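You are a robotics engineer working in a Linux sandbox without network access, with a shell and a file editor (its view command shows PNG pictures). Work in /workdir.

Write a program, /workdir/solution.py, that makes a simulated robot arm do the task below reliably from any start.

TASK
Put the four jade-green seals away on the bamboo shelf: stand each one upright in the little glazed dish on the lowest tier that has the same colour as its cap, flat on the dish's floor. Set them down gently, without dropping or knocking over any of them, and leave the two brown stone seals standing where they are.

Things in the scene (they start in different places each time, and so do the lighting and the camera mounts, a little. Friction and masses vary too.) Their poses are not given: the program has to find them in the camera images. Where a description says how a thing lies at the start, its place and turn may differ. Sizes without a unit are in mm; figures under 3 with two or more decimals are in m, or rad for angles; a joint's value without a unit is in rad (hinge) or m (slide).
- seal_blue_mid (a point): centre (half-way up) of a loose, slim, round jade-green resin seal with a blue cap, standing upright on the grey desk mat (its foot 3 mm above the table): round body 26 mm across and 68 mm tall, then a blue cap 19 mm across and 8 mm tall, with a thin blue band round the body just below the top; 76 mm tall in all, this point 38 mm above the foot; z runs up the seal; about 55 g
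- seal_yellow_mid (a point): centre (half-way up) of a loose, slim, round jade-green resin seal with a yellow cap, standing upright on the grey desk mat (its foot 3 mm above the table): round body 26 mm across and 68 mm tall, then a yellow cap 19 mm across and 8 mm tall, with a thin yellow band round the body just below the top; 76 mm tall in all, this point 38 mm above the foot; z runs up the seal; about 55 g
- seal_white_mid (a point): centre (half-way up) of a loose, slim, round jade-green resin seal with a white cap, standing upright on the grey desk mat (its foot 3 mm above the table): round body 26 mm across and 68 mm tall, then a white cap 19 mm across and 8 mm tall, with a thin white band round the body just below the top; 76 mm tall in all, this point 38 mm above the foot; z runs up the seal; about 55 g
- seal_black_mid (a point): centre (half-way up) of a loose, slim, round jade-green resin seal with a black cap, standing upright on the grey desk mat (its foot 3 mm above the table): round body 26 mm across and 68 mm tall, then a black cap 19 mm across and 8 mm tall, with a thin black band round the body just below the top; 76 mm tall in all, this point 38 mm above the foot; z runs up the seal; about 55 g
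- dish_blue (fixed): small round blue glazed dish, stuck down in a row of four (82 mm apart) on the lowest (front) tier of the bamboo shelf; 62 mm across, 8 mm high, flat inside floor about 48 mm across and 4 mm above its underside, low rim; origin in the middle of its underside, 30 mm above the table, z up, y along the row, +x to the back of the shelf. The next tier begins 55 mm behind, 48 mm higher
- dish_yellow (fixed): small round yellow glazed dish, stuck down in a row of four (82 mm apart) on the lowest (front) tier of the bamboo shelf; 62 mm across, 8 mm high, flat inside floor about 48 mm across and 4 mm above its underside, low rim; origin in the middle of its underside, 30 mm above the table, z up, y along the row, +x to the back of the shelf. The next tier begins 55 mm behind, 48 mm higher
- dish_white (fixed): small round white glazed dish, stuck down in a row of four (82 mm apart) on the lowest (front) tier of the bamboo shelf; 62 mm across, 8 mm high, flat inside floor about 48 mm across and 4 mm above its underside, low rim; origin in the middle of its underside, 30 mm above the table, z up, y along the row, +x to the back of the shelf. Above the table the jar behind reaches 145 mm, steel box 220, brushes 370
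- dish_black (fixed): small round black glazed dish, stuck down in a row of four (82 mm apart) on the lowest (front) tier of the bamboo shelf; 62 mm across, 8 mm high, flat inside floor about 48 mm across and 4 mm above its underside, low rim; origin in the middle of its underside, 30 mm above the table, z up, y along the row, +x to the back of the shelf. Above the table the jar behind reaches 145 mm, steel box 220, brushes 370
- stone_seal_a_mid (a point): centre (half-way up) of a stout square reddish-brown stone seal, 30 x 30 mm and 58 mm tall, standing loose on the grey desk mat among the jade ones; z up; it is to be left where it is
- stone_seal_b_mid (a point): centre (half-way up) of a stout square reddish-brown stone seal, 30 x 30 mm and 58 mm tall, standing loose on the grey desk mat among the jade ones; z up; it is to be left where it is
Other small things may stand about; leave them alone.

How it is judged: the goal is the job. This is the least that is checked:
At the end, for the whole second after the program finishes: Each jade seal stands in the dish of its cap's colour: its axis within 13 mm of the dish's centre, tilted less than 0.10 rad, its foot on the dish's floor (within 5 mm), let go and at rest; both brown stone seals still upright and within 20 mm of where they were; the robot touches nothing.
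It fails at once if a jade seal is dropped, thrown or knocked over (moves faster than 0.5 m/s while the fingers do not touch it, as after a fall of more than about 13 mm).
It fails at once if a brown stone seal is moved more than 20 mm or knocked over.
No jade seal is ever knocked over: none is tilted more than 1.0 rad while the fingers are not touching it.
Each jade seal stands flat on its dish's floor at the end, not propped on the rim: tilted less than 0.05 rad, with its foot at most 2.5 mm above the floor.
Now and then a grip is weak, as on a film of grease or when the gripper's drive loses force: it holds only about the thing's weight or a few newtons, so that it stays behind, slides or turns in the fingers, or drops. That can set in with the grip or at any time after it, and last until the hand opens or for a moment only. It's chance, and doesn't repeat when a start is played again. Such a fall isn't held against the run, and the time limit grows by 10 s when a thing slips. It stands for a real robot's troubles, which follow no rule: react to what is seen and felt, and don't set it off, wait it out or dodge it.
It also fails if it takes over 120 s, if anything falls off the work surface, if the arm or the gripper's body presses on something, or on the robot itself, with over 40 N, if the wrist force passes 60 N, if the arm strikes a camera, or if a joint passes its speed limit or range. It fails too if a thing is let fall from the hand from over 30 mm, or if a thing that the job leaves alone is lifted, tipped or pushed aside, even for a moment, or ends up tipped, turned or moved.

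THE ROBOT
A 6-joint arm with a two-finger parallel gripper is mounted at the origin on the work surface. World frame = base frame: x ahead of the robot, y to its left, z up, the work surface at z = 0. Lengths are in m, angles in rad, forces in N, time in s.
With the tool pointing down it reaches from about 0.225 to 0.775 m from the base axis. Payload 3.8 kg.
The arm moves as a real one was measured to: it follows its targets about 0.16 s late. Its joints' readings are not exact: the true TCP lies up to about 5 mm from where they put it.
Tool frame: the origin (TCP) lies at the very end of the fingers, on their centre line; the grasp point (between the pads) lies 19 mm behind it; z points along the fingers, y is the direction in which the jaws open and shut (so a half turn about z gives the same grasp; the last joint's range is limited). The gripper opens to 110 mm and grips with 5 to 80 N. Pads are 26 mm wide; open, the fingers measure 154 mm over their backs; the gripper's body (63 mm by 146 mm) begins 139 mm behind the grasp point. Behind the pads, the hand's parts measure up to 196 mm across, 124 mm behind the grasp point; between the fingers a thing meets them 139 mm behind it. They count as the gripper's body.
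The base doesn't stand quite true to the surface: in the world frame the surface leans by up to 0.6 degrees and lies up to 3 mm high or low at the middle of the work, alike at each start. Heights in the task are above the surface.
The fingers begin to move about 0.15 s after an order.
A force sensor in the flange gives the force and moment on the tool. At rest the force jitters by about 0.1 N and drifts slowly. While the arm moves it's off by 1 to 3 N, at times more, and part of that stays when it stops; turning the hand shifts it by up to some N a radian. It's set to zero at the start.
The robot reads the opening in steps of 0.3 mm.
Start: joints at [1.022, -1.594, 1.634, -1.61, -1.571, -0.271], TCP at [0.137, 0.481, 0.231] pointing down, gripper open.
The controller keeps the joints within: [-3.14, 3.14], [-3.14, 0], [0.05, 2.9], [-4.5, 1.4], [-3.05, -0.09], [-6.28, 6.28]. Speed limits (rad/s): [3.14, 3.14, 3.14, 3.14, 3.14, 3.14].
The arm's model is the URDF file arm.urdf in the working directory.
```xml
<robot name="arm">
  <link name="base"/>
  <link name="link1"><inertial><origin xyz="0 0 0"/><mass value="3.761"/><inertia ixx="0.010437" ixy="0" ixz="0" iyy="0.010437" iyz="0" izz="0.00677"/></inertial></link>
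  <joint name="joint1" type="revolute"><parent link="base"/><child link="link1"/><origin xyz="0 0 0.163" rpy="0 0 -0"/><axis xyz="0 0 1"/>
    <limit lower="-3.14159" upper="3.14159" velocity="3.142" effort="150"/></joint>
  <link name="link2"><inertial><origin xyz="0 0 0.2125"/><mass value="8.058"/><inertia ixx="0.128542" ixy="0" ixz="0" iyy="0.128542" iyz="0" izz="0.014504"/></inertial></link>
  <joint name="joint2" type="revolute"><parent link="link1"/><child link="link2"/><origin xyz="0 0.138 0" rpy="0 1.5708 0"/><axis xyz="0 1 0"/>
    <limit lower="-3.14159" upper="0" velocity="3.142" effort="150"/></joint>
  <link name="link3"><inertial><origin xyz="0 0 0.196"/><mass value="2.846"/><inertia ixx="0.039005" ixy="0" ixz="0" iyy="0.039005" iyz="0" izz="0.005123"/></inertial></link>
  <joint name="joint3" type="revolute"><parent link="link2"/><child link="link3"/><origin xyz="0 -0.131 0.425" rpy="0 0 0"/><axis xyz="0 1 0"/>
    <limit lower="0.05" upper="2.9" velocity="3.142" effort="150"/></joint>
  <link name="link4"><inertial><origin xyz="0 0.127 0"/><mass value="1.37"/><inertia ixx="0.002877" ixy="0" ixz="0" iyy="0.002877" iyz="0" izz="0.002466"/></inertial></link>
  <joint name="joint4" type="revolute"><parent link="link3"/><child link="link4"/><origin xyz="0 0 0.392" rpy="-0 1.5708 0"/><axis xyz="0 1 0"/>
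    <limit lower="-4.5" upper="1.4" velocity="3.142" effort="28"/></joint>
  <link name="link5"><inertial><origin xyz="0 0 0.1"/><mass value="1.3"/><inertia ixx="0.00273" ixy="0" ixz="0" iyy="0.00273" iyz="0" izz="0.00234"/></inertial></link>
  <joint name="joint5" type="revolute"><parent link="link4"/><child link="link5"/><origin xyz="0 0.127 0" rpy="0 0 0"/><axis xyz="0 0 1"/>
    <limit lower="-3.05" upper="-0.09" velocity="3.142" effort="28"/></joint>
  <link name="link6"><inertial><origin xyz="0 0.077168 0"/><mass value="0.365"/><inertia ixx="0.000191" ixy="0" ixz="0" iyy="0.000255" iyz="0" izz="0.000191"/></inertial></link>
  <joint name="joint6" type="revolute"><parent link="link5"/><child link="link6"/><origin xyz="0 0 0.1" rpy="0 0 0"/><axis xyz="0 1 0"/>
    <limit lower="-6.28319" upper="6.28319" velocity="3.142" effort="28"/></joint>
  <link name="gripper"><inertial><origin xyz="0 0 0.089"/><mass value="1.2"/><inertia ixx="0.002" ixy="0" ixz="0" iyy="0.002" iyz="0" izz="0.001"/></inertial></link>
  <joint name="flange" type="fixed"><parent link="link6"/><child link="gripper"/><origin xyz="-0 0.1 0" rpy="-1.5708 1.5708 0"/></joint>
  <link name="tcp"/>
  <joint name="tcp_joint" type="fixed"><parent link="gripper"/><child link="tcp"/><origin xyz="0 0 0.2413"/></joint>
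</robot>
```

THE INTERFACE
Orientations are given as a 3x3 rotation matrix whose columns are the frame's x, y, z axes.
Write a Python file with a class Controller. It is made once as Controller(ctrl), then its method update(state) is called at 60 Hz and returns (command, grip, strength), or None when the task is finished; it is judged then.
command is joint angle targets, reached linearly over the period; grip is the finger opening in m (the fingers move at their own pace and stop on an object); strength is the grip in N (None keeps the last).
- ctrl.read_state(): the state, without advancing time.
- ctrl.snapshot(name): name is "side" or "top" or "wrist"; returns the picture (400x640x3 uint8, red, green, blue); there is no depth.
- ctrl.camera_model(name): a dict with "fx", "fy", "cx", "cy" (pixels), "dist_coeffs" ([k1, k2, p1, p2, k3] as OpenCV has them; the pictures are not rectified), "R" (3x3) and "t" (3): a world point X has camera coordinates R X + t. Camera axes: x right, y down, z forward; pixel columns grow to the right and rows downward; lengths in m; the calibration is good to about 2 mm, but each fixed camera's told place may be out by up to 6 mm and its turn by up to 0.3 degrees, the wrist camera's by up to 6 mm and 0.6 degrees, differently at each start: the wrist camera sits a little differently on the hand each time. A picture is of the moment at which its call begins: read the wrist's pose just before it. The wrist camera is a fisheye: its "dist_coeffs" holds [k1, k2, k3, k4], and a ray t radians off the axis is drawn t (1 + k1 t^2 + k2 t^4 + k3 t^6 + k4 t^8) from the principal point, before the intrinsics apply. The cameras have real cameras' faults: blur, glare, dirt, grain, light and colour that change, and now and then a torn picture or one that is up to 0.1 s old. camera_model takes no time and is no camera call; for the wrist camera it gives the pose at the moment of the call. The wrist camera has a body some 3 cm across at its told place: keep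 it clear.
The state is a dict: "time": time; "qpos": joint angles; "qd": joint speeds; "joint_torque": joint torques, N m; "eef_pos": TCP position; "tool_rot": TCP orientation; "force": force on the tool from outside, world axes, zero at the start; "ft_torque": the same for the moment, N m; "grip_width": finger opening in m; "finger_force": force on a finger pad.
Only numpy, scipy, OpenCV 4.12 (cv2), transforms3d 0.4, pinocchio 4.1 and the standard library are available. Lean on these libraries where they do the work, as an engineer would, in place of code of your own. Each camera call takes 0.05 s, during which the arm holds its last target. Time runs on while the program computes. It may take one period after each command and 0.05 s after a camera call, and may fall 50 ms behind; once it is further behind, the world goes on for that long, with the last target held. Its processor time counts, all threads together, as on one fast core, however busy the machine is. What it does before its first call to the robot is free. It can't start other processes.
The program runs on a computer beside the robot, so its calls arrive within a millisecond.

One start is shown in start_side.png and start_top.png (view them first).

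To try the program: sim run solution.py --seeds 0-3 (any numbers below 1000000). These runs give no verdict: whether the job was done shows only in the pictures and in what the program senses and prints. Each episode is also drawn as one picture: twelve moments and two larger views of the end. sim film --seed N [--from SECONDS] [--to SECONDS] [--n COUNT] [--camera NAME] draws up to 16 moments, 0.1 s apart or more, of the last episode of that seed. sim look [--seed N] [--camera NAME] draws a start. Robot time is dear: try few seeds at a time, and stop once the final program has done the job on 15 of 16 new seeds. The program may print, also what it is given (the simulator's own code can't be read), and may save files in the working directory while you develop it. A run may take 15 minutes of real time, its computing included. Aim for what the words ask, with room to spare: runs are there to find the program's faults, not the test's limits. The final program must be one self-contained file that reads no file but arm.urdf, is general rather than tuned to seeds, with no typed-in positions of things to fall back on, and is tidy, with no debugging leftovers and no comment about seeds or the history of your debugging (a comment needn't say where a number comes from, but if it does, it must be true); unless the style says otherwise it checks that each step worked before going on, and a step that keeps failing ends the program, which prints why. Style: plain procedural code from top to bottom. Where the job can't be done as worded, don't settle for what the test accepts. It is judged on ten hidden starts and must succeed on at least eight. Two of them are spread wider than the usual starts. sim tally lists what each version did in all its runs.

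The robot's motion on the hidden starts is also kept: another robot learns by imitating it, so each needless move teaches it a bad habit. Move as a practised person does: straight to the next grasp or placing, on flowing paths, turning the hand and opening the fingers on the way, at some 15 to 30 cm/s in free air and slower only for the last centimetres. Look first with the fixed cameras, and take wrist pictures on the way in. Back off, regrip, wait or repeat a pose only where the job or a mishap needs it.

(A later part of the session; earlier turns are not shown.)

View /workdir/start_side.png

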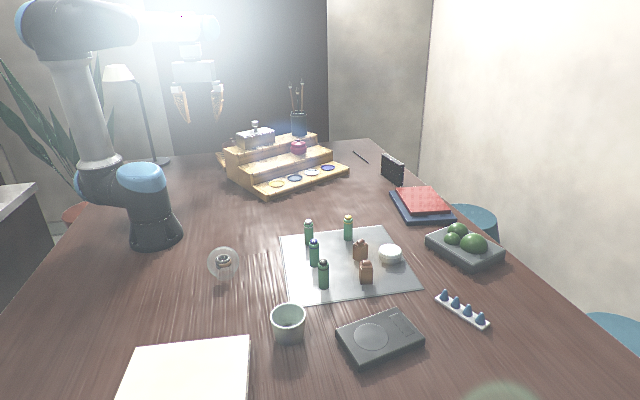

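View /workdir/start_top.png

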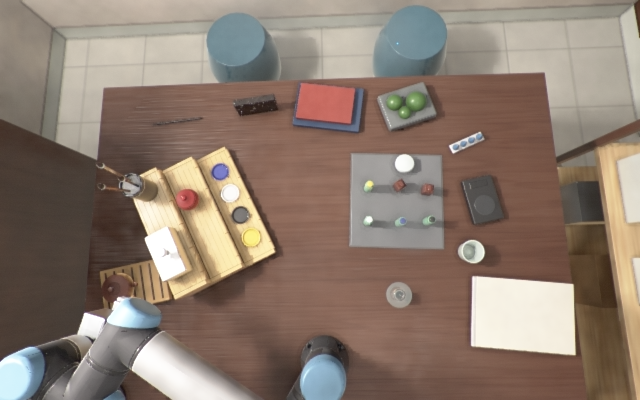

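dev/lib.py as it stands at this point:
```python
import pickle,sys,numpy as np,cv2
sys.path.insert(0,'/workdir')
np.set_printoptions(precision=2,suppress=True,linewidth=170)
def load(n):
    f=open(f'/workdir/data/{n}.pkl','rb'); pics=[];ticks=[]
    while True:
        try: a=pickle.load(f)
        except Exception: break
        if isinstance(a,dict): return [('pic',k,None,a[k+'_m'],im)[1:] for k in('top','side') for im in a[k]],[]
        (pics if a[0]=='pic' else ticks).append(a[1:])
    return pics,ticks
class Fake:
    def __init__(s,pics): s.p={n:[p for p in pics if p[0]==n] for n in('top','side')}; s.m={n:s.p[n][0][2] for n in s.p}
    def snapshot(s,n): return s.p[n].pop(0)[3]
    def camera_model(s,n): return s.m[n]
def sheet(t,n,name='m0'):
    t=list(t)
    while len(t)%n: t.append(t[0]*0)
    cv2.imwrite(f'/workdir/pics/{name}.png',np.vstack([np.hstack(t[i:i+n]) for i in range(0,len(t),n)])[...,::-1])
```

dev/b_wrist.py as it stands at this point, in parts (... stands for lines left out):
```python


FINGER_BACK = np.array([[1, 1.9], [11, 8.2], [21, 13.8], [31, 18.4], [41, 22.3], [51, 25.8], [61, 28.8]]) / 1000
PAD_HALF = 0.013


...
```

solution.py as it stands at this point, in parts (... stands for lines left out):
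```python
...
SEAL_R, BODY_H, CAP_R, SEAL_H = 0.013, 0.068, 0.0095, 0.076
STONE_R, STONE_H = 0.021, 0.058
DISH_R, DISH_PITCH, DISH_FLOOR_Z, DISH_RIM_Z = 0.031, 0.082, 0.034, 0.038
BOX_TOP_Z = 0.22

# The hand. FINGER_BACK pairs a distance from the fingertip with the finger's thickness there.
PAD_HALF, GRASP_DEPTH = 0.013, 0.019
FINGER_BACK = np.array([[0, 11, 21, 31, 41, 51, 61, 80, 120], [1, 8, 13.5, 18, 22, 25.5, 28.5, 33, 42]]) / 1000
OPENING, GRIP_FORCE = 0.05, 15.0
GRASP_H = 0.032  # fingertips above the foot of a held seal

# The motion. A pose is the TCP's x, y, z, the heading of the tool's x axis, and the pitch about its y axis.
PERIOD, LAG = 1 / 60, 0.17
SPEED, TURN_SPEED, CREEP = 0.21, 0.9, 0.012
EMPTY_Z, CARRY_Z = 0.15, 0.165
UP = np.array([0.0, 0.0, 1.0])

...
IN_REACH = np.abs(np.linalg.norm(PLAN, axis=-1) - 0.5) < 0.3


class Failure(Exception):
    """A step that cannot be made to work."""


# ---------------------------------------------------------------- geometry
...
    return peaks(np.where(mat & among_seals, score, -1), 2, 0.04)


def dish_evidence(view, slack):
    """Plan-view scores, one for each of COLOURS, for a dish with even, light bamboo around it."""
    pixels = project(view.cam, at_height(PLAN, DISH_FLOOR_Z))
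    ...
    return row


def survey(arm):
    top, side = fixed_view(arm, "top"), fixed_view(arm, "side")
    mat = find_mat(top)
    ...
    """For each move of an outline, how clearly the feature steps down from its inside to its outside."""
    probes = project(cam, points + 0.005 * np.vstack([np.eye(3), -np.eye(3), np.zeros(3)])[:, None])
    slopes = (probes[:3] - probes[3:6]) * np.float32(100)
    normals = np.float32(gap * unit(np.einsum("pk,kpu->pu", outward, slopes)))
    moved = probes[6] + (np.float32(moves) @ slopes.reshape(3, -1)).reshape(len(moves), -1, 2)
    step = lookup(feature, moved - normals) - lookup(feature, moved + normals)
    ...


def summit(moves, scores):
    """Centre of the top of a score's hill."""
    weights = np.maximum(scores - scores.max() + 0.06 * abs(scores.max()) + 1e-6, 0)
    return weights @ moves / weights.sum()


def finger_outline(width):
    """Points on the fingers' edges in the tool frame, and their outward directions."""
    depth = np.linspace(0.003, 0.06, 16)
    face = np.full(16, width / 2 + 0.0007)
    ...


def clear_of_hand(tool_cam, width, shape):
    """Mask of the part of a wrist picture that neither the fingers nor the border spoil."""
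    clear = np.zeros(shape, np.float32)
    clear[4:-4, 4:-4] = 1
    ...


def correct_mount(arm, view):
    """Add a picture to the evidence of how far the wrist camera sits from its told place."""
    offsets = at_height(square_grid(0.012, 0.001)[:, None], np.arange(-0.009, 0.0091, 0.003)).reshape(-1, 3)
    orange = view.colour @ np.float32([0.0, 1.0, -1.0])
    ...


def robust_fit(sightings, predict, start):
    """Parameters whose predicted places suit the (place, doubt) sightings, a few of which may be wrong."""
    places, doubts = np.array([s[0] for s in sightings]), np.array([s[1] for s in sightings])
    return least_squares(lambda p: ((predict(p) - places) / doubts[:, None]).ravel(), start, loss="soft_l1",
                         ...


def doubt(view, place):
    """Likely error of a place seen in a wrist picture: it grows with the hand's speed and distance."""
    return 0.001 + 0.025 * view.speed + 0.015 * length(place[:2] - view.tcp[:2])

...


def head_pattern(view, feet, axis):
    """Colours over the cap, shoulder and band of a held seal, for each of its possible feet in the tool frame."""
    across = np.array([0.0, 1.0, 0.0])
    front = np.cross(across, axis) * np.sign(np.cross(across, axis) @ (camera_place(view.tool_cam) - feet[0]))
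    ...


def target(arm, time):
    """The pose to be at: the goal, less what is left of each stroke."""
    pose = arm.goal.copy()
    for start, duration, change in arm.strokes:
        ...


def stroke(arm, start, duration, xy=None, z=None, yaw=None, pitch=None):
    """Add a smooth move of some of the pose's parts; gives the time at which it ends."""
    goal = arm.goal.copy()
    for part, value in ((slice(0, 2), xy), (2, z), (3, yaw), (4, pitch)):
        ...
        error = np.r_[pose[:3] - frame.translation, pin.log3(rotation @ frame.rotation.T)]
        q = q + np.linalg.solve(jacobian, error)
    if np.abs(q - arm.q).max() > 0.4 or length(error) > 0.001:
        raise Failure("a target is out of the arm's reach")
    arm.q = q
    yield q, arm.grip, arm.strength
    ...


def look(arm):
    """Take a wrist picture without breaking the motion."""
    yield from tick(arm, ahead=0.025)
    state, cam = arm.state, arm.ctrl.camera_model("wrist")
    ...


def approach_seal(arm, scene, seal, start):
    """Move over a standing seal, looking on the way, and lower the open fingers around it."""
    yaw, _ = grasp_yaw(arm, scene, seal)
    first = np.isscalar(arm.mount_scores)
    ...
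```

```bash
cd /workdir; cp solution.py dev/v1.py; python - <<'E'
s=open('solution.py').read()
head=s[:s.index("def survey(arm):")]
head=head.replace('''class Failure(Exception):
    """A step that cannot be made to work."""
''','''class Mishap(Exception):
    """A step went wrong, and may be tried again."""


class Failure(Exception):
    """The job cannot go on."""
''')
head=head.replace('''BOX_TOP_Z = 0.22
''','''BOX_TOP_Z = 0.22

# The shelf's tiers: how far behind the row of dishes each begins, and its height.
TIERS = ((-0.052, 0.030), (0.055, 0.078), (0.15, 0.126))
SHELF_HALF_LENGTH, SHELF_BACK = 0.185, 0.29
''')
head=head.replace('''GRASP_H = 0.032  # fingertips above the foot of a held seal
''','''GRASP_H = 0.032  # fingertips above the foot of a held seal
TOUCH_FORCE = 2.0
TRIES = 5
''').replace("PAD_HALF, GRASP_DEPTH = 0.013, 0.019","PAD_HALF = 0.013").replace("EMPTY_Z, CARRY_Z = 0.15, 0.165","EMPTY_Z, CARRY_Z, SEARCH_Z = 0.15, 0.165, 0.19")
head=head.replace('''def dish_evidence(''','''def find_pot(top, mat, seals):
    """Place of the low white pot that shares the mat."""
    light = lightness(plan_view(top, 0.03))
    score = cv2.blur(light, (13, 13)) - sorted_ring(light, 0.04)[6]
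    return peaks(np.where(mat & (length(PLAN - seals.mean(0)) < 0.27), score, -1), 1, 0.04)[0]


def dish_evidence(''')
open('dev/head2.py','w').write(head)
E
cat > dev/tail2.py <<'E'
def survey(arm):
    """The scene as the fixed cameras show it. Things to keep clear of are rows of x, y, radius and height."""
    top, side = fixed_view(arm, "top"), fixed_view(arm, "side")
    mat = find_mat(top)
    places, clearness, top_error = find_seals(top, side, mat)
    things = [[*(stone + top_error), STONE_R, MAT_Z + STONE_H] for stone in find_stones(top, mat, places)]
    things.append([*(find_pot(top, mat, places) + top_error), 0.032, 0.036])
    seals = [SimpleNamespace(foot=at_height(place, MAT_Z), axis=UP, surveyed=place, clearness=clear, sightings=[],
                             cap=np.zeros(4), lost=False, dish=None) for place, clear in zip(places, clearness)]
    evidence = dish_evidence(top, 0.0) + 0.6 * dish_evidence(side, 0.009)
    return SimpleNamespace(seals=seals, things=np.array(things), survey_errors=[], mat=mat,
                           first_views={"top": top, "side": side}, passing_views=[],
                           dishes=find_dishes(evidence), dish_evidence=evidence, dish_sightings=[],
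                           floor_z=DISH_FLOOR_Z, floor_doubt=0.006)


def standing(seal):
    return seal.axis[2] > 0.9


def waiting(scene):
    return [seal for seal in scene.seals if seal.dish is None]


def obstacles(scene, seal):
    """Rows of x, y, radius and height for the loose things other than the given seal."""
    error = np.median(scene.survey_errors, 0) if scene.survey_errors else np.zeros(2)
    rows = list(scene.things + [*error, 0, 0])
    for other in scene.seals:
        if other is not seal:
            place = other.foot[:2] + (0.0 if other.surveyed is None else error)
            rows.append([*place, SEAL_R, other.foot[2] + SEAL_H])
    return np.array(rows)


def shelf_back(scene):
    """Unit vector from the row of dishes to the back of the shelf, which faces the mat."""
    back = heading(bearing(scene.dishes[0] - scene.dishes[1]) + np.pi / 2)
    return back * np.sign(back @ (scene.dishes[0] - scene.things[0, :2]))


def shelf_height(scene, xy, heights=tuple(height for _, height in TIERS), margin=0.0):
    """Height of the shelf at some places; zero beside it."""
    back = shelf_back(scene)
    offset = xy - scene.dishes.mean(0)
    depth, along = offset @ back, offset @ [back[1], -back[0]]
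    tier = np.searchsorted([front - margin for front, _ in TIERS] + [SHELF_BACK], depth)
    return np.array([0.0, *heights, 0.0])[tier] * (np.abs(along) < SHELF_HALF_LENGTH + margin)


def ground_height(scene, xy):
    """Height of what a seal would rest on at a place."""
    if length(scene.dishes - xy).min() < DISH_R:
        return DISH_FLOOR_Z
    on_mat = lookup(np.float32(scene.mat), plan_pixels(xy)) > 0.5
    return float(shelf_height(scene, xy)) or MAT_Z * float(on_mat)


# ---------------------------------------------------------------- outlines in wrist pictures

def steps_across(image, cam, points, outward, moves, gap):
    """For each move of an outline, by how much the image steps down from its inside to its outside."""
    probes = project(cam, points + 0.005 * np.vstack([np.eye(3), -np.eye(3), np.zeros(3)])[:, None])
    slopes = (probes[:3] - probes[3:6]) * np.float32(100)
    normals = np.float32(gap * unit(np.einsum("pk,kpu->pu", outward, slopes)))
    moved = probes[6] + (np.float32(moves) @ slopes.reshape(3, -1)).reshape(len(moves), -1, 2)
    return lookup(image, moved - normals) - lookup(image, moved + normals)


def soft_mean(steps, scale):
    """Mean along an outline in which no one strong edge outweighs the rest."""
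    return (steps / (np.abs(steps) + np.float32(scale))).mean(1)


def summit(moves, scores):
    """Centre of the top of a score's hill."""
    weights = np.maximum(scores - scores.max() + 0.05 * abs(scores.max()) + 1e-6, 0)
    return weights @ moves / weights.sum()


def fit_sideways(score, place, reach):
    """Best place within reach by score(place, moves, gap), and how far its score stands above the usual."""
    moves = at_height(square_grid(reach, 0.002), 0.0)
    coarse = score(place, moves, 2.2)
    place = place + moves[coarse.argmax()]
    moves = at_height(square_grid(0.0025, 0.0005), 0.0)
    fine = score(place, moves, 1.5)
    return place + summit(moves, fine), fine.max() - np.median(coarse)


def cylinder_outline(cam, start, axis, radius, span, side_count):
    """Points on the silhouette of a cylinder, and their outward directions."""
    sight = unit(start + axis * span / 2 - camera_place(cam))
    across = unit(np.cross(axis, sight))
    away = np.cross(across, axis) * (1.0 if axis @ sight < 0 else -1.0)
    angles = np.linspace(0.15, np.pi - 0.15, 11)
    radial = heading(angles) @ [across, away]
    arc_normals = unit(np.outer(np.cos(angles) * abs(axis @ sight), across)
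                       + np.outer(np.sin(angles), unit(axis - sight * (axis @ sight))))
    line = start + np.outer(np.linspace(0.05, 0.95, side_count), span * axis)
    points = [line + radius * across, line - radius * across,
              start + span * axis + radius * radial, start - radius * radial]
    outward = [np.tile(across, (side_count, 1)), np.tile(-across, (side_count, 1)), arc_normals, -arc_normals]
    return np.vstack(points), np.vstack(outward)


def seal_scores(view, foot, axis, moves, gap):
    """For each move of a seal, how well its body is outlined in green, and its body and cap by edges of any colour."""
    body = cylinder_outline(view.cam, foot, axis, SEAL_R, BODY_H - 0.003, 9)
    cap = cylinder_outline(view.cam, foot + BODY_H * axis, axis, CAP_R, SEAL_H - BODY_H - 0.001, 2)
    steps = steps_across(view.colour, view.cam, *map(np.vstack, zip(body, cap)), moves, gap)
    edges = np.sqrt((steps * steps) @ np.ones(3, np.float32))
    return 0.6 * soft_mean(greenness(steps[:, :len(body[0])]), 0.04) + 0.7 * soft_mean(edges, 0.15)


def fit_seal(view, foot, axis, reach):
    return fit_sideways(lambda at, moves, gap: seal_scores(view, at, axis, moves, gap), foot, reach)


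def finger_outline(width):
    """Points on the fingers' edges in the tool frame, and their outward directions."""
    depth = np.linspace(0.003, 0.06, 16)
    face = np.full(16, width / 2 + 0.0007)
    points = np.vstack([np.stack([np.full(16, PAD_HALF), face, -depth], 1),
                        np.stack([np.full(16, -PAD_HALF), face + np.interp(depth, *FINGER_BACK), -depth], 1),
                        np.linspace([-0.01, face[0], 0], [0.01, face[0], 0], 10)])
    outward = np.repeat([[0.3, -1, 0], [-1, 0.5, 0], [0, -1, 0]], [16, 16, 10], 0)
    return np.vstack([points, points * [1, -1, 1]]), np.vstack([outward, outward * [1, -1, 1]])


def correct_mount(arm, view):
    """Add a picture to the evidence of how far the wrist camera sits from its told place."""
    offsets = at_height(square_grid(0.012, 0.001)[:, None], np.arange(-0.009, 0.0091, 0.003)).reshape(-1, 3)
    orange = view.colour @ np.float32([0.0, 1.0, -1.0])
    steps = steps_across(orange, view.told_cam, *finger_outline(view.width), offsets, 1.5)
    arm.mount_scores += soft_mean(steps, 0.1)
    arm.mount = summit(offsets, arm.mount_scores)


def blot_out(mask, cam, points):
    cv2.fillConvexPoly(mask, cv2.convexHull(np.int32(project(cam, np.array(points)))), 0.0)


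def blot_out_seal(mask, cam, foot, axis, margin):
    blot_out(mask, cam, cylinder_outline(cam, foot - margin * axis, axis, SEAL_R + margin, SEAL_H + 2 * margin, 2)[0])


def clear_of_hand(tool_cam, width, shape):
    """Mask of the part of a wrist picture that neither the fingers nor the border spoil."""
    clear = np.zeros(shape, np.float32)
    clear[4:-4, 4:-4] = 1
    for side in (-1, 1):
        blot_out(clear, tool_cam, [[x, side * (width / 2 + y), 0.002 - depth] for depth, thickness in FINGER_BACK.T
                                   for x in (-PAD_HALF - 0.002, PAD_HALF) for y in (-0.001, thickness + 0.003)])
    return clear


def in_view(view, points):
    return sample(view.clear, view.cam, points) > 0.5


def robust_fit(sightings, predict, start):
    """Parameters whose predicted places suit the (place, doubt) sightings, a few of which may be wrong."""
    places, doubts = np.array([s[0] for s in sightings]), np.array([s[1] for s in sightings])
    return least_squares(lambda p: ((predict(p) - places) / doubts[:, None]).ravel(), start, loss="soft_l1",
                         f_scale=0.5, x_scale=0.01, ftol=1e-4).x


def doubt(view, place):
    """Likely error of a place seen in a wrist picture: it grows with the hand's speed and distance."""
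    return 0.001 + 0.025 * view.speed + 0.015 * length(place[:2] - view.tcp[:2])


def cap_scores(view, foot, axis):
    """How well a seal's cap suits each of COLOURS, judged against its body and the ground."""
    sight = unit(foot - camera_place(view.cam))
    across = unit(np.cross(sight, axis))
    front = np.cross(across, axis) * -np.sign(np.cross(across, axis) @ sight)
    if axis[2] > 0.9:
        face = (SEAL_H - 0.002) * axis + square_grid(0.004, 0.002) @ [across, front]
    else:
        face = (SEAL_H - 0.004) * axis + 0.009 * front + square_grid(1.0, 0.5) @ [0.004 * across, 0.002 * axis]
    flank = 0.03 * axis + 0.012 * front + square_grid(1.0, 0.5) @ [0.007 * across, 0.018 * axis]
    around = 0.025 * at_height(circle(16), 0.0)
    cap, body, ground = (np.median(sample(view.colour, view.cam, foot + part), 0) for part in (face, flank, around))
    blue, light = blueness(cap - (body + ground) / 2), lightness(cap - body)
    scores = [blue - 0.05, -blue - 0.05, min(light + 0.1, 0.2) - abs(blue), min(-light - 0.1, 0.3) - abs(blue)]
    return np.clip(scores, -0.3, 0.3)


def sight_seals(scene, view):
    """Refine the places and cap colours of the waiting, standing seals that a wrist picture shows."""
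    for seal in waiting(scene):
        if seal.lost or not standing(seal) or not in_view(view, seal.foot + np.outer([0.0, SEAL_H], UP)).all():
            continue
        foot, score = fit_seal(view, seal.foot, UP, 0.018 if len(seal.sightings) > 2 else 0.028)
        DBG("seal", np.round((foot - seal.foot)[:2] * 1000, 1), round(score, 2), round(view.speed, 2))
        if score > SEEN:
            seal.sightings.append((foot[:2], doubt(view, foot)))
            seal.foot = at_height(robust_fit(seal.sightings, lambda place: place, foot[:2]), foot[2])
            seal.cap += cap_scores(view, foot, UP) * 0.002 / doubt(view, foot)
            if seal.surveyed is not None:
                scene.survey_errors.append(foot[:2] - seal.surveyed)
                seal.surveyed = None


def sight_dishes(scene, view):
    """Refine the row of dishes by the rims of the empty ones that a wrist picture shows."""
    blue = blueness(view.colour)
    outward = at_height(circle(48), 0.0)
    for index, feature in enumerate((blue, -blue, blue, -lightness(view.colour))):
        centre = at_height(scene.dishes[index], DISH_RIM_Z - 0.002)
        shown = outward[in_view(view, centre + DISH_R * outward)]
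        if len(shown) < 20 or any(seal.dish == index for seal in scene.seals):
            continue

        def rim_scores(at, moves, gap):
            return soft_mean(steps_across(feature, view.cam, at + DISH_R * shown, shown, moves, gap), 0.05)

        centre, score = fit_sideways(rim_scores, centre, 0.016 if len(scene.dish_sightings) > 8 else 0.026)
        DBG("dish", index, len(shown), np.round((centre[:2] - scene.dishes[index]) * 1000, 1), round(score, 2), round(view.speed, 2))
        if score > 0.22:
            scene.dish_sightings.append((centre[:2], doubt(view, centre) / min(1.0, 2 * score), index))

    middle = scene.dishes.mean(0)
    sightings = scene.dish_sightings + [(place, 0.03, index) for index, place in enumerate(scene.dishes)]
    which = [index for _, _, index in sightings]

    def row(change):
        turn = change[2] / DISH_PITCH
        return middle + change[:2] + (scene.dishes - middle) @ [heading(turn), heading(turn + np.pi / 2)]

    scene.dishes = row(robust_fit(sightings, lambda change: row(change)[which], np.zeros(3)))


def review_dishes(scene):
    """Settle the order of the dishes with the wrist pictures taken in passing the shelf."""
    views = sorted(scene.passing_views, key=lambda v: -in_view(v, at_height(scene.dishes, DISH_RIM_Z)).sum())[:2]
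    scene.dishes = find_dishes(scene.dish_evidence + sum(dish_evidence(view, 0.012) for view in views))
    for view in views:
        sight_dishes(scene, view)
    scene.passing_views = []


def head_pattern(view, feet, axis):
    """Colours over the cap, shoulder and band of a held seal, for each of its possible feet in the tool frame."""
    across = np.array([0.0, 1.0, 0.0])
    front = np.cross(across, axis)
    front *= np.sign(front @ (camera_place(view.tool_cam) - feet[0]))
    cap = SEAL_H * axis + square_grid(0.006, 0.002) @ [across, front]
    profile = ([(SEAL_R, h) for h in np.arange(0.046, 0.066, 0.002)] + [(0.0118, BODY_H), (0.0105, BODY_H)]
               + [(CAP_R, h) for h in (0.07, 0.073, 0.076)] + [(0.008, SEAL_H)])
    arc = heading(np.linspace(-0.6, 0.6, 7)) @ [front, across]
    points = np.vstack([cap] + [h * axis + r * arc for r, h in profile])
    colours = sample(view.colour, view.tool_cam, feet[:, None] + points)
    colours -= colours.mean(1, keepdims=True)
    colours -= 0.6 * colours.mean(2, keepdims=True)
    return unit(colours.reshape(len(feet), -1) + 1e-6)


def track_slide(view, hold):
    """Update how far the seal has slid out of the fingers, by the look of its head since the grasp."""
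    slides = np.r_[hold.slide, np.arange(-0.01, 0.044, 0.001)]
    match = head_pattern(view, hold.foot - np.outer(slides, hold.axis), hold.axis) @ hold.pattern
    DBG("slide", round(slides[match.argmax()] * 1000), match.max().round(2), match[0].round(2))
    if match.max() > max(0.55, match[0] + 0.15):
        hold.slide = slides[match.argmax()]


def green_mask(scene, seal, view):
    """Greenness of a picture, and a mask of the part in which no other seal is known to be."""
    clear = np.ones(view.colour.shape[:2], np.float32) if view.clear is None else view.clear.copy()
    for other in scene.seals:
        if other is not seal and not other.lost:
            blot_out_seal(clear, view.cam, other.foot, other.axis, 0.012 if view.clear is None else 0.006)
    return greenness(view.colour), clear


def fit_loose_seal(scene, view, spot):
    """Score, foot and axis of the standing or lying seal that best suits a green spot in a wrist picture."""
    eye = camera_place(view.cam)
    ground = ground_height(scene, spot[:2])
    ground = ground_height(scene, (eye + (spot - eye) * (ground + SEAL_R - eye[2]) / (spot - eye)[2])[:2])

    def fit(axis, middle, reach):
        foot, score = fit_seal(view, middle - axis * BODY_H / 2, axis, reach)
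        return score, foot, axis

    def on_sight_line(height):
        return eye + (spot - eye) * (ground + height - eye[2]) / (spot - eye)[2]

    def lying(angles, middle, reach):
        return max((fit(at_height(heading(a), 0.0), middle, reach) for a in angles), key=lambda found: found[0])

    upright = fit(UP, on_sight_line(BODY_H / 2), 0.016)
    _, foot, axis = lying(np.radians(np.arange(0, 180, 12)), on_sight_line(SEAL_R), 0.022)
    angles = bearing(axis) + np.radians(np.add.outer([0, 180], np.arange(-9, 10, 3))).ravel()
    fallen = lying(angles, foot + axis * BODY_H / 2, 0.012)
    DBG("loose", spot.round(3), ground, round(upright[0], 2), round(fallen[0], 2), np.degrees(bearing(fallen[2])).round(),
        round(lying([bearing(fallen[2]) + np.pi], fallen[1] + fallen[2] * BODY_H / 2, 0.012)[0], 2))
    return max(upright, fallen, key=lambda found: found[0])


def spot_loose_seal(scene, seal, view):
    """Foot and axis of a seal in a wrist picture that is none of the other seals, or None."""
    green, clear = green_mask(scene, seal, view)
    pixels = project(view.cam, at_height(PLAN, SEAL_R))
    plan = lookup(green, pixels)
    blobs = cv2.morphologyEx(cv2.blur(plan, (3, 3)), cv2.MORPH_TOPHAT, disc(0.027)) * lookup(clear, pixels)
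    spots = peaks(cv2.GaussianBlur(blobs, (0, 0), 4) * IN_REACH, 2, 0.05)
    score, foot, axis = max((fit_loose_seal(scene, view, spot) for spot in at_height(spots, SEAL_R)),
                            key=lambda found: found[0])
    return (foot, axis) if score > 1.3 * SEEN and sample(clear, view.cam, foot + axis * BODY_H / 2) > 0.5 else None


def new_green_spots(arm, scene, seal):
    """Places where the fixed cameras show green that was not there at the start."""
    score = np.zeros(PLAN.shape[:2], np.float32)
    for name, before in scene.first_views.items():
        view = fixed_view(arm, name)
        green, clear = green_mask(scene, seal, view)
        grey = np.median(greenness(plan_view(view, MAT_Z))[scene.mat])
        fresh = np.minimum(green - greenness(before.colour), green - grey).clip(0) * clear
        score += cv2.GaussianBlur(sample(fresh, view.cam, at_height(PLAN, SEAL_R)), (0, 0), 4)
    return peaks(score * IN_REACH, 2, 0.12)


# ---------------------------------------------------------------- motion

def connect(ctrl):
    model = pin.buildModelFromUrdf("arm.urdf")
    state = ctrl.read_state()
    return SimpleNamespace(ctrl=ctrl, model=model, data=model.createData(), tcp=model.getFrameId("tcp"),
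                           state=state, q=np.array(state["qpos"]), forces=[], strokes=[],
                           goal=np.r_[state["eef_pos"], bearing(state["tool_rot"][:, 0]), 0.0], clear_at=0.0,
                           grip=OPENING, holding=False, mount=np.zeros(3), mount_scores=0.0)


def now(arm):
    return arm.state["time"]


def solve_joints(arm, pose, q):
    """Joint angles near q that give a pose, or None if there are none well within the limits."""
    rotation = tool_rotation(*pose[3:])
    for _ in range(12):
        jacobian = pin.computeFrameJacobian(arm.model, arm.data, q, arm.tcp, pin.LOCAL_WORLD_ALIGNED)
        frame = pin.updateFramePlacement(arm.model, arm.data, arm.tcp)
        error = np.r_[pose[:3] - frame.translation, pin.log3(rotation @ frame.rotation.T)]
        if length(error) < 1e-5:
            room = np.minimum(q - arm.model.lowerPositionLimit, arm.model.upperPositionLimit - q)
            return q if room.min() > 0.05 else None
        q = q + np.linalg.solve(jacobian, error).clip(-0.3, 0.3)
    return None


def target(arm, time):
    """The pose to be at: the goal, less what is left of each stroke."""
    pose = arm.goal.copy()
    for start, duration, change in arm.strokes:
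        pose -= change * (1 + np.cos(np.pi * np.clip((time - start) / duration, 0, 1))) / 2
    return pose


def stroke(arm, start, duration, xy=None, z=None, yaw=None, pitch=None):
    """Add a smooth move of some of the pose's parts; gives the time at which it ends."""
    goal = arm.goal.copy()
    for part, value in ((slice(0, 2), xy), (2, z), (3, yaw), (4, pitch)):
        if value is not None:
            goal[part] = value
    arm.strokes = [s for s in arm.strokes if s[0] + s[1] > now(arm)] + [(start, duration, goal - arm.goal)]
    arm.goal = goal
    return start + duration


def travel(arm, xy, yaw, pitch=0.0):
    """Set off for a place as soon as the hand is clear; gives the times of departure and arrival."""
    turn = max(abs(yaw - arm.goal[3]), abs(pitch - arm.goal[4]))
    duration = max(length(xy - arm.goal[:2]) / SPEED, turn / TURN_SPEED, 0.8)
    start = max(now(arm), arm.clear_at)
    return start, stroke(arm, start, duration, xy=xy, yaw=yaw, pitch=pitch)


def rise(arm, z):
    """Go up, and note when the hand will be high enough to begin moving sideways."""
    height = z - arm.goal[2]
    if height > 0:
        duration = 0.35 + height / SPEED
        stroke(arm, now(arm), duration, z=z)
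        arm.clear_at = now(arm) + 0.57 * duration


def steer(arm, xy):
    stroke(arm, now(arm), max(0.35, length(xy - arm.goal[:2]) / 0.04), xy=xy)


def halt(arm):
    """Drop all strokes; what sideways speed there is runs out smoothly."""
    pose = target(arm, now(arm))
    run_out = (target(arm, now(arm) + PERIOD) - pose) / PERIOD * [1, 1, 0, 1, 1] * 0.4 / np.pi
    arm.goal, arm.strokes = pose + run_out, [(now(arm) - 0.2, 0.4, 2 * run_out)]


def tick(arm, ahead=0.0):
    """Command one period of the motion, and notice if a held seal has gone."""
    q = solve_joints(arm, target(arm, now(arm) + PERIOD + ahead), arm.q)
    if q is None:
        raise Failure("a target is out of the arm's reach")
    arm.q = q
    yield q, arm.grip, GRIP_FORCE
    arm.state = arm.ctrl.read_state()
    arm.forces = arm.forces[-19:] + [arm.state["force"][2]]
    if arm.holding and arm.state["grip_width"] < 0.012:
        raise Mishap("the seal slipped out of the fingers")


def pressed(arm, force):
    """Whether something has just begun to push the hand up by more than a force."""
    return min(arm.forces[-2:]) - np.median(arm.forces) > force


def run_until(arm, time, stop=lambda: False):
    """Follow the motion until a time; gives True if stop() ends it sooner."""
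    while now(arm) < time:
        if stop():
            return True
        yield from tick(arm)
    return False


def creep_down(arm, lowest):
    """Sink slowly and stop where something is touched; gives whether that happened above the lowest height."""
    while not pressed(arm, TOUCH_FORCE):
        if arm.goal[2] < lowest:
            return False
        arm.goal[2] -= CREEP * PERIOD
        yield from tick(arm)
    halt(arm)
    arm.goal[2] = arm.state["eef_pos"][2]
    return True


def open_fingers(arm, opening=OPENING):
    arm.holding, arm.grip = False, opening
    if not (yield from run_until(arm, now(arm) + 1.5, lambda: arm.state["grip_width"] > 0.75 * opening + 0.004)):
        raise Failure("the fingers do not open")


def look(arm):
    """Take a wrist picture without breaking the motion."""
    yield from tick(arm, ahead=0.025)
    state, cam = arm.state, arm.ctrl.camera_model("wrist")
    colour = log_colour(arm.ctrl.snapshot("wrist"))
    arm.state = arm.ctrl.read_state()
    told_cam = dict(cam, R=cam["R"] @ state["tool_rot"], t=cam["R"] @ state["eef_pos"] + cam["t"])
    correction = told_cam["R"] @ arm.mount
    tool_cam = dict(told_cam, t=told_cam["t"] + correction)
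    jacobian = pin.computeFrameJacobian(arm.model, arm.data, state["qpos"], arm.tcp, pin.LOCAL_WORLD_ALIGNED)
    twist = jacobian @ state["qd"]
    return SimpleNamespace(colour=colour, cam=dict(cam, t=cam["t"] + correction), tool_cam=tool_cam, told_cam=told_cam,
                           clear=clear_of_hand(tool_cam, state["grip_width"], colour.shape[:2]),
                           width=state["grip_width"], tcp=state["eef_pos"],
                           speed=length(twist[:3] * [1, 1, 0.3]) + 0.05 * length(twist[3:]))


# ---------------------------------------------------------------- choosing poses

def grasp_yaw(arm, scene, seal):
    """The hand's heading for a standing seal, with room for the fingers and little turning; and its cost."""
    inward = bearing(seal.foot) - np.pi
    yaws = inward + np.radians(np.arange(-100, 101, 5))
    around = obstacles(scene, seal)
    offsets = (around[:, :2] - seal.foot[:2]).T
    thickness = np.interp(around[:, 3] - seal.foot[2] - GRASP_H, *FINGER_BACK)
    x = np.abs(heading(yaws) @ offsets) - PAD_HALF
    y = np.abs(heading(yaws + np.pi / 2) @ offsets) - OPENING / 2 - thickness
    room = (np.hypot(x.clip(0), y.clip(0)) - around[:, 2]).min(1)
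    cost = 150 * np.maximum(0.016 - room, 0) + 0.2 * np.abs(yaws - arm.goal[3]) + 0.25 * np.abs(yaws - inward - 0.3)
    return yaws[cost.argmin()], cost.min()


def next_seal(arm, scene):
    """The seal that is nearest, most surely seen and easiest to get the fingers around."""
    def cost(seal):
        unsure = 0.0 if seal.sightings else 4 * max(0.8 - seal.clearness, 0)
        return grasp_yaw(arm, scene, seal)[1] + 2 * length(seal.foot[:2] - arm.goal[:2]) + unsure
    return min(waiting(scene), key=cost)


def colour_of(scene, seal):
    """Index of a seal's cap colour, given that each colour comes once."""
    free = [colour for colour in range(4) if all(other.dish != colour for other in scene.seals)]
    seals = [seal] + [other for other in waiting(scene) if other is not seal]
    return free[linear_sum_assignment([other.cap[free] for other in seals], maximize=True)[1][0]]


def leaning_room(arm, scene, seal, pose, opening):
    """Least room around a leaning hand at a pose, up to 15 mm; -1 if the arm cannot get there well."""
    q, above = arm.q, np.r_[pose[:2], SEARCH_Z, pose[3:]]
    for step in [*np.linspace(np.r_[arm.goal[:2], SEARCH_Z, arm.goal[3:]], above, 10), pose]:
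        q = solve_joints(arm, step, q)
        if q is None or not 0.5 < q[2] < 2.6:
            return -1.0
    joints = np.array([arm.data.oMi[joint].translation for joint in (4, 5, 6)])
    if length(joints[:, :2]).min() < 0.2 or joints[:, 2].min() < 0.17:
        return -1.0
    fingers = [[x, side * (opening / 2 + share * np.interp(depth, *FINGER_BACK)), -depth]
               for depth in np.arange(0, 0.125, 0.008) for x in (-PAD_HALF, 0, PAD_HALF)
               for side in (-1, 1) for share in (0, 0.5, 1)]
    body = list(itertools.product((-0.035, 0.035), np.linspace(-0.1, 0.1, 9), (-0.14, -0.18, -0.24)))
    camera = list(itertools.product((-0.1, -0.06), (0.0, 0.045), (-0.2, -0.245)))
    points = pose[:3] + np.array(fingers + body + camera) @ tool_rotation(*pose[3:]).T
    points = np.vstack([points, joints - 0.06 * UP])
    around = obstacles(scene, seal)
    gaps = np.maximum(length(points[:, None, :2] - around[:, :2]) - around[:, 2], points[:, 2:] - around[:, 3])
    shelf = shelf_height(scene, points[:, :2], (TIERS[0][1], 0.145, 0.37), 0.003)
    raised = shelf > seal.foot[2] - SEAL_R + 0.005
    return min(0.015, gaps.min(), (points[:, 2] - shelf)[raised].min(initial=1.0))


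def lying_grasp(arm, scene, seal):
    """Pose and opening for a lying seal. The hand leans over the cap, so that a quarter turn stands the seal up."""
    inward = bearing(seal.foot) - np.pi
    yaw = inward + wrap(bearing(-seal.axis) - inward)
    choices = []
    for lean, along, opening in itertools.product((0.6, 0.4, 0.2), (0.04, 0.03, 0.05), (OPENING, 0.038)):
        tip = seal.foot + along * seal.axis + (PAD_HALF * np.sin(lean) - SEAL_R) * UP
        pose = np.r_[tip, yaw, -lean]
        choices.append((leaning_room(arm, scene, seal, pose, opening), pose, opening))
    room, pose, opening = max(choices, key=lambda choice: choice[0])
    DBG("lying grasp", room, pose.round(3), opening)
    if room < 0.001:
        raise Failure("a fallen seal lies where the fingers cannot get around it")
    return pose, opening


def placing_pose(scene, dish, hold, yaw, pitch):
    """The pose at which the held seal's foot is on the middle of a dish's floor."""
    foot = tool_rotation(yaw, pitch) @ (hold.foot - hold.slide * hold.axis)
    return np.r_[at_height(scene.dishes[dish], scene.floor_z) - foot, yaw, pitch]


def placing_turn(arm, scene, seal, dish, hold):
    """Heading and pitch for setting a seal down: about along the row, or leaning clear of shelf and seals."""
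    inward = bearing(scene.dishes[dish]) - np.pi
    if hold.lean == 0:
        along = inward + wrap(2 * (bearing(scene.dishes[0] - scene.dishes[1]) - inward)) / 2
        return np.clip(arm.goal[3], along - 0.5, along + 0.5), 0.0
    front = inward + wrap(bearing(-shelf_back(scene)) - inward)
    poses = [placing_pose(scene, dish, hold, front + turn, hold.lean) for turn in (-0.5, -0.2, -0.8, 0.1, 0.4, -1.1)]
    rooms = [leaning_room(arm, scene, seal, pose, OPENING) for pose in poses]
    DBG("leaning place", np.round(rooms, 3))
    if max(rooms) < 0.001:
        raise Failure("there is no room to stand a fallen seal in its dish")
    return poses[np.argmax(rooms)][3:]


# ---------------------------------------------------------------- picking

def sure_of(seal):
    """Whether two sightings, one of them a close and slow one, agree with the seal's place."""
    doubts = [spread for place, spread in seal.sightings if length(place - seal.foot[:2]) < 0.002 + spread]
    return len(doubts) >= 2 and min(doubts) < 0.0045


def approach_standing(arm, scene, seal):
    """Move over a standing seal, looking on the way, and lower the open fingers around it."""
    start, arrival = travel(arm, seal.foot[:2], grasp_yaw(arm, scene, seal)[0])
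    above = seal.foot[2] + SEAL_H + 0.022
    duration = max(0.8, (arm.goal[2] - above) / 0.12)
    stroke(arm, arrival + 0.3 - duration, duration, z=above)
    seal.sightings = [(place, max(spread, 0.005)) for place, spread in seal.sightings]

    first_trip = np.isscalar(arm.mount_scores)
    for share in (0.2, 0.35, 0.5, 0.62) if first_trip else ():
        yield from run_until(arm, start + share * (arrival - start) + LAG)
        scene.passing_views.append((yield from look(arm)))
        correct_mount(arm, scene.passing_views[-1])
    for moment in (-0.45, -0.2, 0.0, 0.15, 0.35, 0.55, 0.75):
        yield from run_until(arm, arrival + moment)
        view = yield from look(arm)
        if first_trip and moment < 0:
            correct_mount(arm, view)
        sight_seals(scene, view)
        steer(arm, seal.foot[:2])
        if moment >= 0 and sure_of(seal):
            break
    else:
        raise Mishap("the seal does not stand where it was expected")

    end = stroke(arm, now(arm), 0.85, z=seal.foot[2] + GRASP_H)
    yield from run_until(arm, now(arm) + 0.15)
    sight_seals(scene, (yield from look(arm)))
    steer(arm, seal.foot[:2])
    if (yield from run_until(arm, end + 0.02, lambda: pressed(arm, 6.0))):
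        raise Mishap("the fingers met something on the way down")


def approach_lying(arm, scene, seal):
    """Lower the leaning, open fingers around a lying seal until their tips feel what it lies on."""
    pose, opening = lying_grasp(arm, scene, seal)
    arm.grip = opening
    _, arrival = travel(arm, pose[:2], *pose[3:])
    end = stroke(arm, arrival - 0.3, 1.5, z=pose[2] + 0.009)
    if (yield from run_until(arm, end, lambda: pressed(arm, 6.0))):
        raise Mishap("the fingers met something on the way down")
    touched = yield from creep_down(arm, pose[2] - 0.012)
    DBG("ground", touched, (arm.goal[2] - pose[2]) * 1000)
    if touched and arm.goal[2] < pose[2] + 0.004:
        seal.foot = seal.foot + (arm.goal[2] - pose[2]) * UP
    yield from run_until(arm, stroke(arm, now(arm), 0.2, z=arm.goal[2] + 0.0015))


def close_fingers(arm, scene, seal):
    """Grip the seal between the fingers; gives where it then is in the tool frame."""
    arm.grip = 0.0
    yield from tick(arm)
    if scene.passing_views:
        review_dishes(scene)
        arm.state = arm.ctrl.read_state()
    yield from run_until(arm, now(arm) + 0.8, lambda: arm.state["finger_force"] > 0.8 * GRIP_FORCE)
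    view = yield from look(arm)
    if abs(arm.state["grip_width"] - 2 * SEAL_R) > 0.006:
        raise Mishap("the fingers did not close on the seal")
    arm.holding = True
    to_tool = tool_rotation(*arm.goal[3:]).T * [[1], [0], [1]]
    foot, axis = to_tool @ (seal.foot - arm.goal[:3]), unit(to_tool @ seal.axis)
    return SimpleNamespace(foot=foot, axis=axis, lean=0.0 if standing(seal) else np.pi / 2 + arm.goal[4],
                           slide=0.0, pattern=head_pattern(view, foot[None], axis)[0])


def grip_is_weak(arm):
    return arm.state["finger_force"] < 0.6 * GRIP_FORCE or arm.state["grip_width"] < 0.021


def pick_up(arm, scene, seal):
    """Grip and lift. If the grip gives while the seal is still over its place, put it back and grip afresh."""
    low, opening = arm.goal[2], arm.grip
    for _ in range(TRIES):
        hold = yield from close_fingers(arm, scene, seal)
        rise(arm, CARRY_Z if standing(seal) else SEARCH_Z)
        if not (yield from run_until(arm, arm.clear_at - 0.15, lambda: grip_is_weak(arm))):
            track_slide((yield from look(arm)), hold)
            if hold.slide < 0.008 and not (yield from run_until(arm, arm.clear_at, lambda: grip_is_weak(arm))):
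                return hold
        print(f"{now(arm):.1f} s: the grip is weak; gripping again")
        halt(arm)
        if arm.state["grip_width"] < 0.021:
            break
        end = stroke(arm, now(arm), 0.25 + (arm.goal[2] - low) / 0.06, z=low)
        if (yield from run_until(arm, end + 0.05, lambda: pressed(arm, 4.0))):
            halt(arm)
        yield from open_fingers(arm, opening)
        if arm.goal[2] > low + 0.002:
            yield from run_until(arm, stroke(arm, now(arm), 0.5, z=low))
    raise Mishap("the grip does not hold")


def search(arm, scene, seal):
    """Find a seal that was dropped or is not where it was expected, and see it at rest from close above."""
    spots, before, used_fixed_cameras = [seal.foot[:2]], None, False
    if arm.goal[4] == 0:
        yield from run_until(arm, arm.clear_at + 0.3)
        if length(arm.goal[:2] - seal.foot[:2]) < 0.03:
            spots.insert(0, None)
    for _ in range(16):
        if not spots and not used_fixed_cameras:
            spots, used_fixed_cameras = list(new_green_spots(arm, scene, seal)), True
            arm.state = arm.ctrl.read_state()
        if not spots:
            break
        spot = spots.pop(0)
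        if spot is not None:
            above = unit(spot) * np.clip(length(spot) - 0.04, 0.27, 0.72)
            if shelf_height(scene, above, (0.0, 0.0, 1.0), 0.05) > 0:
                continue
            rise(arm, SEARCH_Z)
            yield from run_until(arm, travel(arm, above, bearing(above) - np.pi)[1] + LAG)
        view = yield from look(arm)
        found = spot_loose_seal(scene, seal, view)
        arm.state = arm.ctrl.read_state()
        if found is not None:
            foot, axis = found
            middle = (foot + axis * BODY_H / 2)[:2]
            close = length(middle - view.tcp[:2]) < 0.08 or spot is not None and length(middle - spot) < 0.02
            if close and before is not None and length(foot - before[0]) < 0.003 and axis @ before[1] > 0.99:
                seal.foot, seal.axis, seal.lost, seal.surveyed, seal.sightings = foot, axis, False, None, []
                return
            spots.insert(0, None if close else middle)
            yield from run_until(arm, now(arm) + 0.15)
        before = found
    raise Failure("a lost seal cannot be found")


# ---------------------------------------------------------------- placing

def set_down(arm, scene, seal, dish, hold):
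    """Carry the seal to its dish, looking on the way, and lower it until it touches; gives whether all felt right."""
    yaw, pitch = placing_turn(arm, scene, seal, dish, hold)
    arm.state = arm.ctrl.read_state()
    pose = placing_pose(scene, dish, hold, yaw, pitch)
    start, arrival = travel(arm, pose[:2], yaw, pitch)
    margin = scene.floor_doubt + (0.006 if hold.lean else 0.0)
    low = stroke(arm, arrival - (0.0 if hold.lean else 0.4), 1.1, z=pose[2] + margin)
    scene.dish_sightings = [(place, 1.5 * spread, index) for place, spread, index in scene.dish_sightings[-24:]]

    def bumped():
        return arm.state["eef_pos"][2] < pose[2] + 0.045 and now(arm) > arrival and pressed(arm, 4.0)

    for moment in (max(start, arrival - 0.5), arrival - 0.2, arrival + 0.05, arrival + 0.3):
        yield from run_until(arm, moment)
        view = yield from look(arm)
        track_slide(view, hold)
        blot_out_seal(view.clear, view.tool_cam, hold.foot - hold.slide * hold.axis, hold.axis, 0.002)
        sight_dishes(scene, view)
        pose = placing_pose(scene, dish, hold, yaw, pitch)
        steer(arm, pose[:2])
        stroke(arm, now(arm), max(low - now(arm), 0.3), z=pose[2] + margin + 0.2 * abs(hold.slide))
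    if (yield from run_until(arm, low - 0.08, bumped)):
        halt(arm)
        arm.goal[2] = arm.state["eef_pos"][2]
        return False
    touched = yield from creep_down(arm, pose[2] - margin - 0.006)
    miss = arm.goal[2] - pose[2]
    DBG("touch", touched, round(now(arm), 2), round(miss * 1000, 1), hold.slide)
    if not touched or abs(miss) > margin or hold.slide != 0 or hold.lean != 0:
        return False
    scene.floor_z, scene.floor_doubt = scene.floor_z + miss, 0.004
    return True


def stands_in_dish(arm, scene, dish, felt_right):
    """Whether the seal just let go stands well inside its dish. Touch decides if the pictures cannot."""
    for moment in (arm.clear_at - 0.1, arm.clear_at + 0.15):
        yield from run_until(arm, moment)
        view = yield from look(arm)
        foot, score = fit_seal(view, at_height(scene.dishes[dish], DISH_FLOOR_Z), UP, 0.018)
        DBG("placed", np.round((foot[:2] - scene.dishes[dish]) * 1000, 1), round(score, 2))
        if score > SEEN and length(foot[:2] - scene.dishes[dish]) < CENTRED:
            return True
        if felt_right and score < 1.5 * SEEN:
            return True
    return False


def put_away(arm, scene, seal):
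    if seal.lost:
        yield from search(arm, scene, seal)
        dish = colour_of(scene, seal)
        if standing(seal) and length(seal.foot[:2] - scene.dishes[dish]) < CENTRED:
            seal.dish = dish
            return
    yield from (approach_standing if standing(seal) else approach_lying)(arm, scene, seal)
    hold = yield from pick_up(arm, scene, seal)
    dish = colour_of(scene, seal)
    DBG("colour", COLOURS[dish], seal.cap.round(2), hold.foot.round(4), arm.mount.round(4))
    felt_right = yield from set_down(arm, scene, seal, dish, hold)
    seal.foot, seal.axis = at_height(scene.dishes[dish], DISH_FLOOR_Z), UP
    yield from open_fingers(arm)
    rise(arm, SEARCH_Z if hold.lean else EMPTY_Z)
    if not (yield from stands_in_dish(arm, scene, dish, felt_right)):
        raise Mishap("the seal does not stand well in its dish")
    seal.dish = dish


def back_off(arm, seal):
    """After a mishap: stop, let go and rise, and take the seal's place as unknown."""
    halt(arm)
    if arm.holding:
        seal.foot = at_height(arm.state["eef_pos"][:2], MAT_Z)
    seal.lost = True
    gripping = 0.012 < arm.state["grip_width"] < 0.035
    arm.holding, arm.grip = False, OPENING
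    if gripping:
        yield from open_fingers(arm)
    rise(arm, EMPTY_Z)


def do_job(arm):
    scene = survey(arm)
    arm.state = arm.ctrl.read_state()
    rise(arm, BOX_TOP_Z + 0.035)
    arm.clear_at = now(arm) + 0.1
    while waiting(scene):
        seal = next_seal(arm, scene)
        for attempt in range(1, TRIES + 1):
            try:
                yield from put_away(arm, scene, seal)
                break
            except Mishap as mishap:
                print(f"{now(arm):.1f} s: {mishap}")
                yield from back_off(arm, seal)
                if attempt == TRIES:
                    raise Failure(f"{TRIES} tries with one seal went wrong; in the last, {mishap}")
        print(f"{now(arm):.1f} s: the {COLOURS[seal.dish]} seal stands in its dish")
    yield from run_until(arm, now(arm) + 0.5)


def main(ctrl):
    try:
        yield from do_job(connect(ctrl))
    except Failure as failure:
        print("Stopped:", failure)


class Controller:
    def __init__(self, ctrl):
        self.job = main(ctrl)

    def update(self, state):
        return next(self.job, None)
E
cat dev/head2.py dev/tail2.py > solution.py
python - <<'E'
s=open('/workdir/solution.py').read()
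s=s.replace("TRIES = 5\n","TRIES = 5\nSEEN = 0.2  # least score of an outline that counts as a seal\nCENTRED = 0.009  # farthest that a seal may stand from the middle of its dish\nDBG = print\n")
open('/workdir/solution.py','w').write(s)
E
cat > dev/t6.py <<'E'
from lib import *
from solution import *
import time
# seal fit scores, on the seal below the hand and beside it
for n in sys.argv[1:]:
    pics,ticks=load(n); print(n)
    ev=[];g0=0.05
    for st,r in ticks:
        if r and r[1]!=g0: ev.append((st['time'],r[1],st['eef_pos'])); g0=r[1]
    for t,g,p in ev:
        o=[]
        for nm,st,m,im in pics:
            if nm=='wrist' and ((g==0 and t-1.25<st['time']<t) or (g>0 and t<st['time']<t+.8)):
                v=SimpleNamespace(colour=log_colour(im),cam=m); t0=time.time()
                f,s=fit_seal(v,np.r_[p[:2],MAT_Z if g==0 else DISH_FLOOR_Z],UP,.018); dt=time.time()-t0
                f2,s2=fit_seal(v,f-st['tool_rot'][:,0]*.045,UP,.018)
                o.append('%s %.2f (%.2f)'%((st['tool_rot'].T@(f-p))[:2].round(4)*1000,s,s2))
        print('  ','pick ' if g==0 else 'place',*o)
print(dt)
E
python dev/t6.py e0 e2 e9 e11
```

```text
e0
   pick  [ 0.8 -4.3] 0.23 (0.08) [ 5.  -0.2] 0.25 (0.12) [ 7.6 -0.1] 0.25 (0.11)
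   place [ 1.  13.7] 0.15 (0.07)
   pick  [ 7.5 -0.3] 0.21 (0.11) [ 6.  -1.1] 0.23 (0.12) [ 7.6 -0.7] 0.22 (0.13)
   place [12.6 18.7] 0.23 (0.14)
   pick  [3.8 0.7] 0.22 (0.12) [3.9 0.3] 0.25 (0.15) [4.  0.1] 0.23 (0.15)
   place [ 4.  -1.1] 0.41 (0.12)
e2
   pick  [4.8 0. ] 0.57 (0.09) [ 0.1 -2.8] 0.56 (0.07) [5.1 0.8] 0.39 (0.06)
   place [-0.6 13.9] 0.13 (0.13)
   pick  [ 5.4 -0.4] 0.50 (0.07) [ 2.8 -9.1] 0.53 (0.10) [5.5 0.3] 0.53 (0.10)
   place [-4.  13.4] 0.15 (0.03)
   pick  [ 3.9 -0. ] 0.43 (0.11) [3.8 0.5] 0.50 (0.12) [4.  0.4] 0.49 (0.14)
   place [ 5.6 -0.7] 0.43 (0.07)
   pick  [5.3 0.6] 0.49 (0.18) [5.3 1.1] 0.51 (0.14) [4.7 1.3] 0.47 (0.12)
   place [ 4.5 -0.9] 0.36 (0.12)
e9
   pick  [ 0.9 -2.2] 0.59 (0.11) [ 1.5 -1.9] 0.58 (0.15) [ 1.9 -2. ] 0.57 (0.15)
   place [ 3.4 -2.9] 0.37 (0.14)
   pick  [ 0.1 -1.9] 0.49 (0.17) [ 0.3 -1.9] 0.45 (0.18) [ 0.4 -1.9] 0.46 (0.18)
   place [ 0.8 -2.7] 0.54 (0.20)
   pick  [ 2.2 -1.1] 0.45 (0.16) [ 2.7 -1. ] 0.48 (0.12) [ 2.7 -1. ] 0.47 (0.13)
   place [ 3.6 -2.8] 0.36 (0.20)
   pick  [-0.1 -1.6] 0.61 (0.28) [ 0.2 -1.5] 0.57 (0.26) [ 0.6 -1.5] 0.56 (0.27)
   place [ 1.6 -2.8] 0.49 (0.08)
e11
   pick  [ 6.2 -1.7] 0.56 (0.10) [ 6.4 -1.2] 0.56 (0.13) [ 6.4 -1.1] 0.55 (0.14)
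   place [ 6.5 -2.4] 0.22 (0.08)
   pick  [5.8 0.9] 0.44 (0.18) [ 2.8 -3.1] 0.45 (0.17) [5.8 0.7] 0.43 (0.17)
   place [ 6.2 -1.8] 0.47 (0.10)
   pick  [ 6.1 -0.8] 0.43 (0.17) [ 6.3 -0.7] 0.41 (0.19) [ 6.3 -0.7] 0.44 (0.18)
   place [ 6.  -2.1] 0.30 (0.16)
   pick  [ 6.2 -1.5] 0.50 (0.13) [ 6.5 -1. ] 0.50 (0.18) [ 4.4 -0.9] 0.49 (0.16)
   place [ 5.6 -1.8] 0.47 (0.17)
0.0039081573486328125
```

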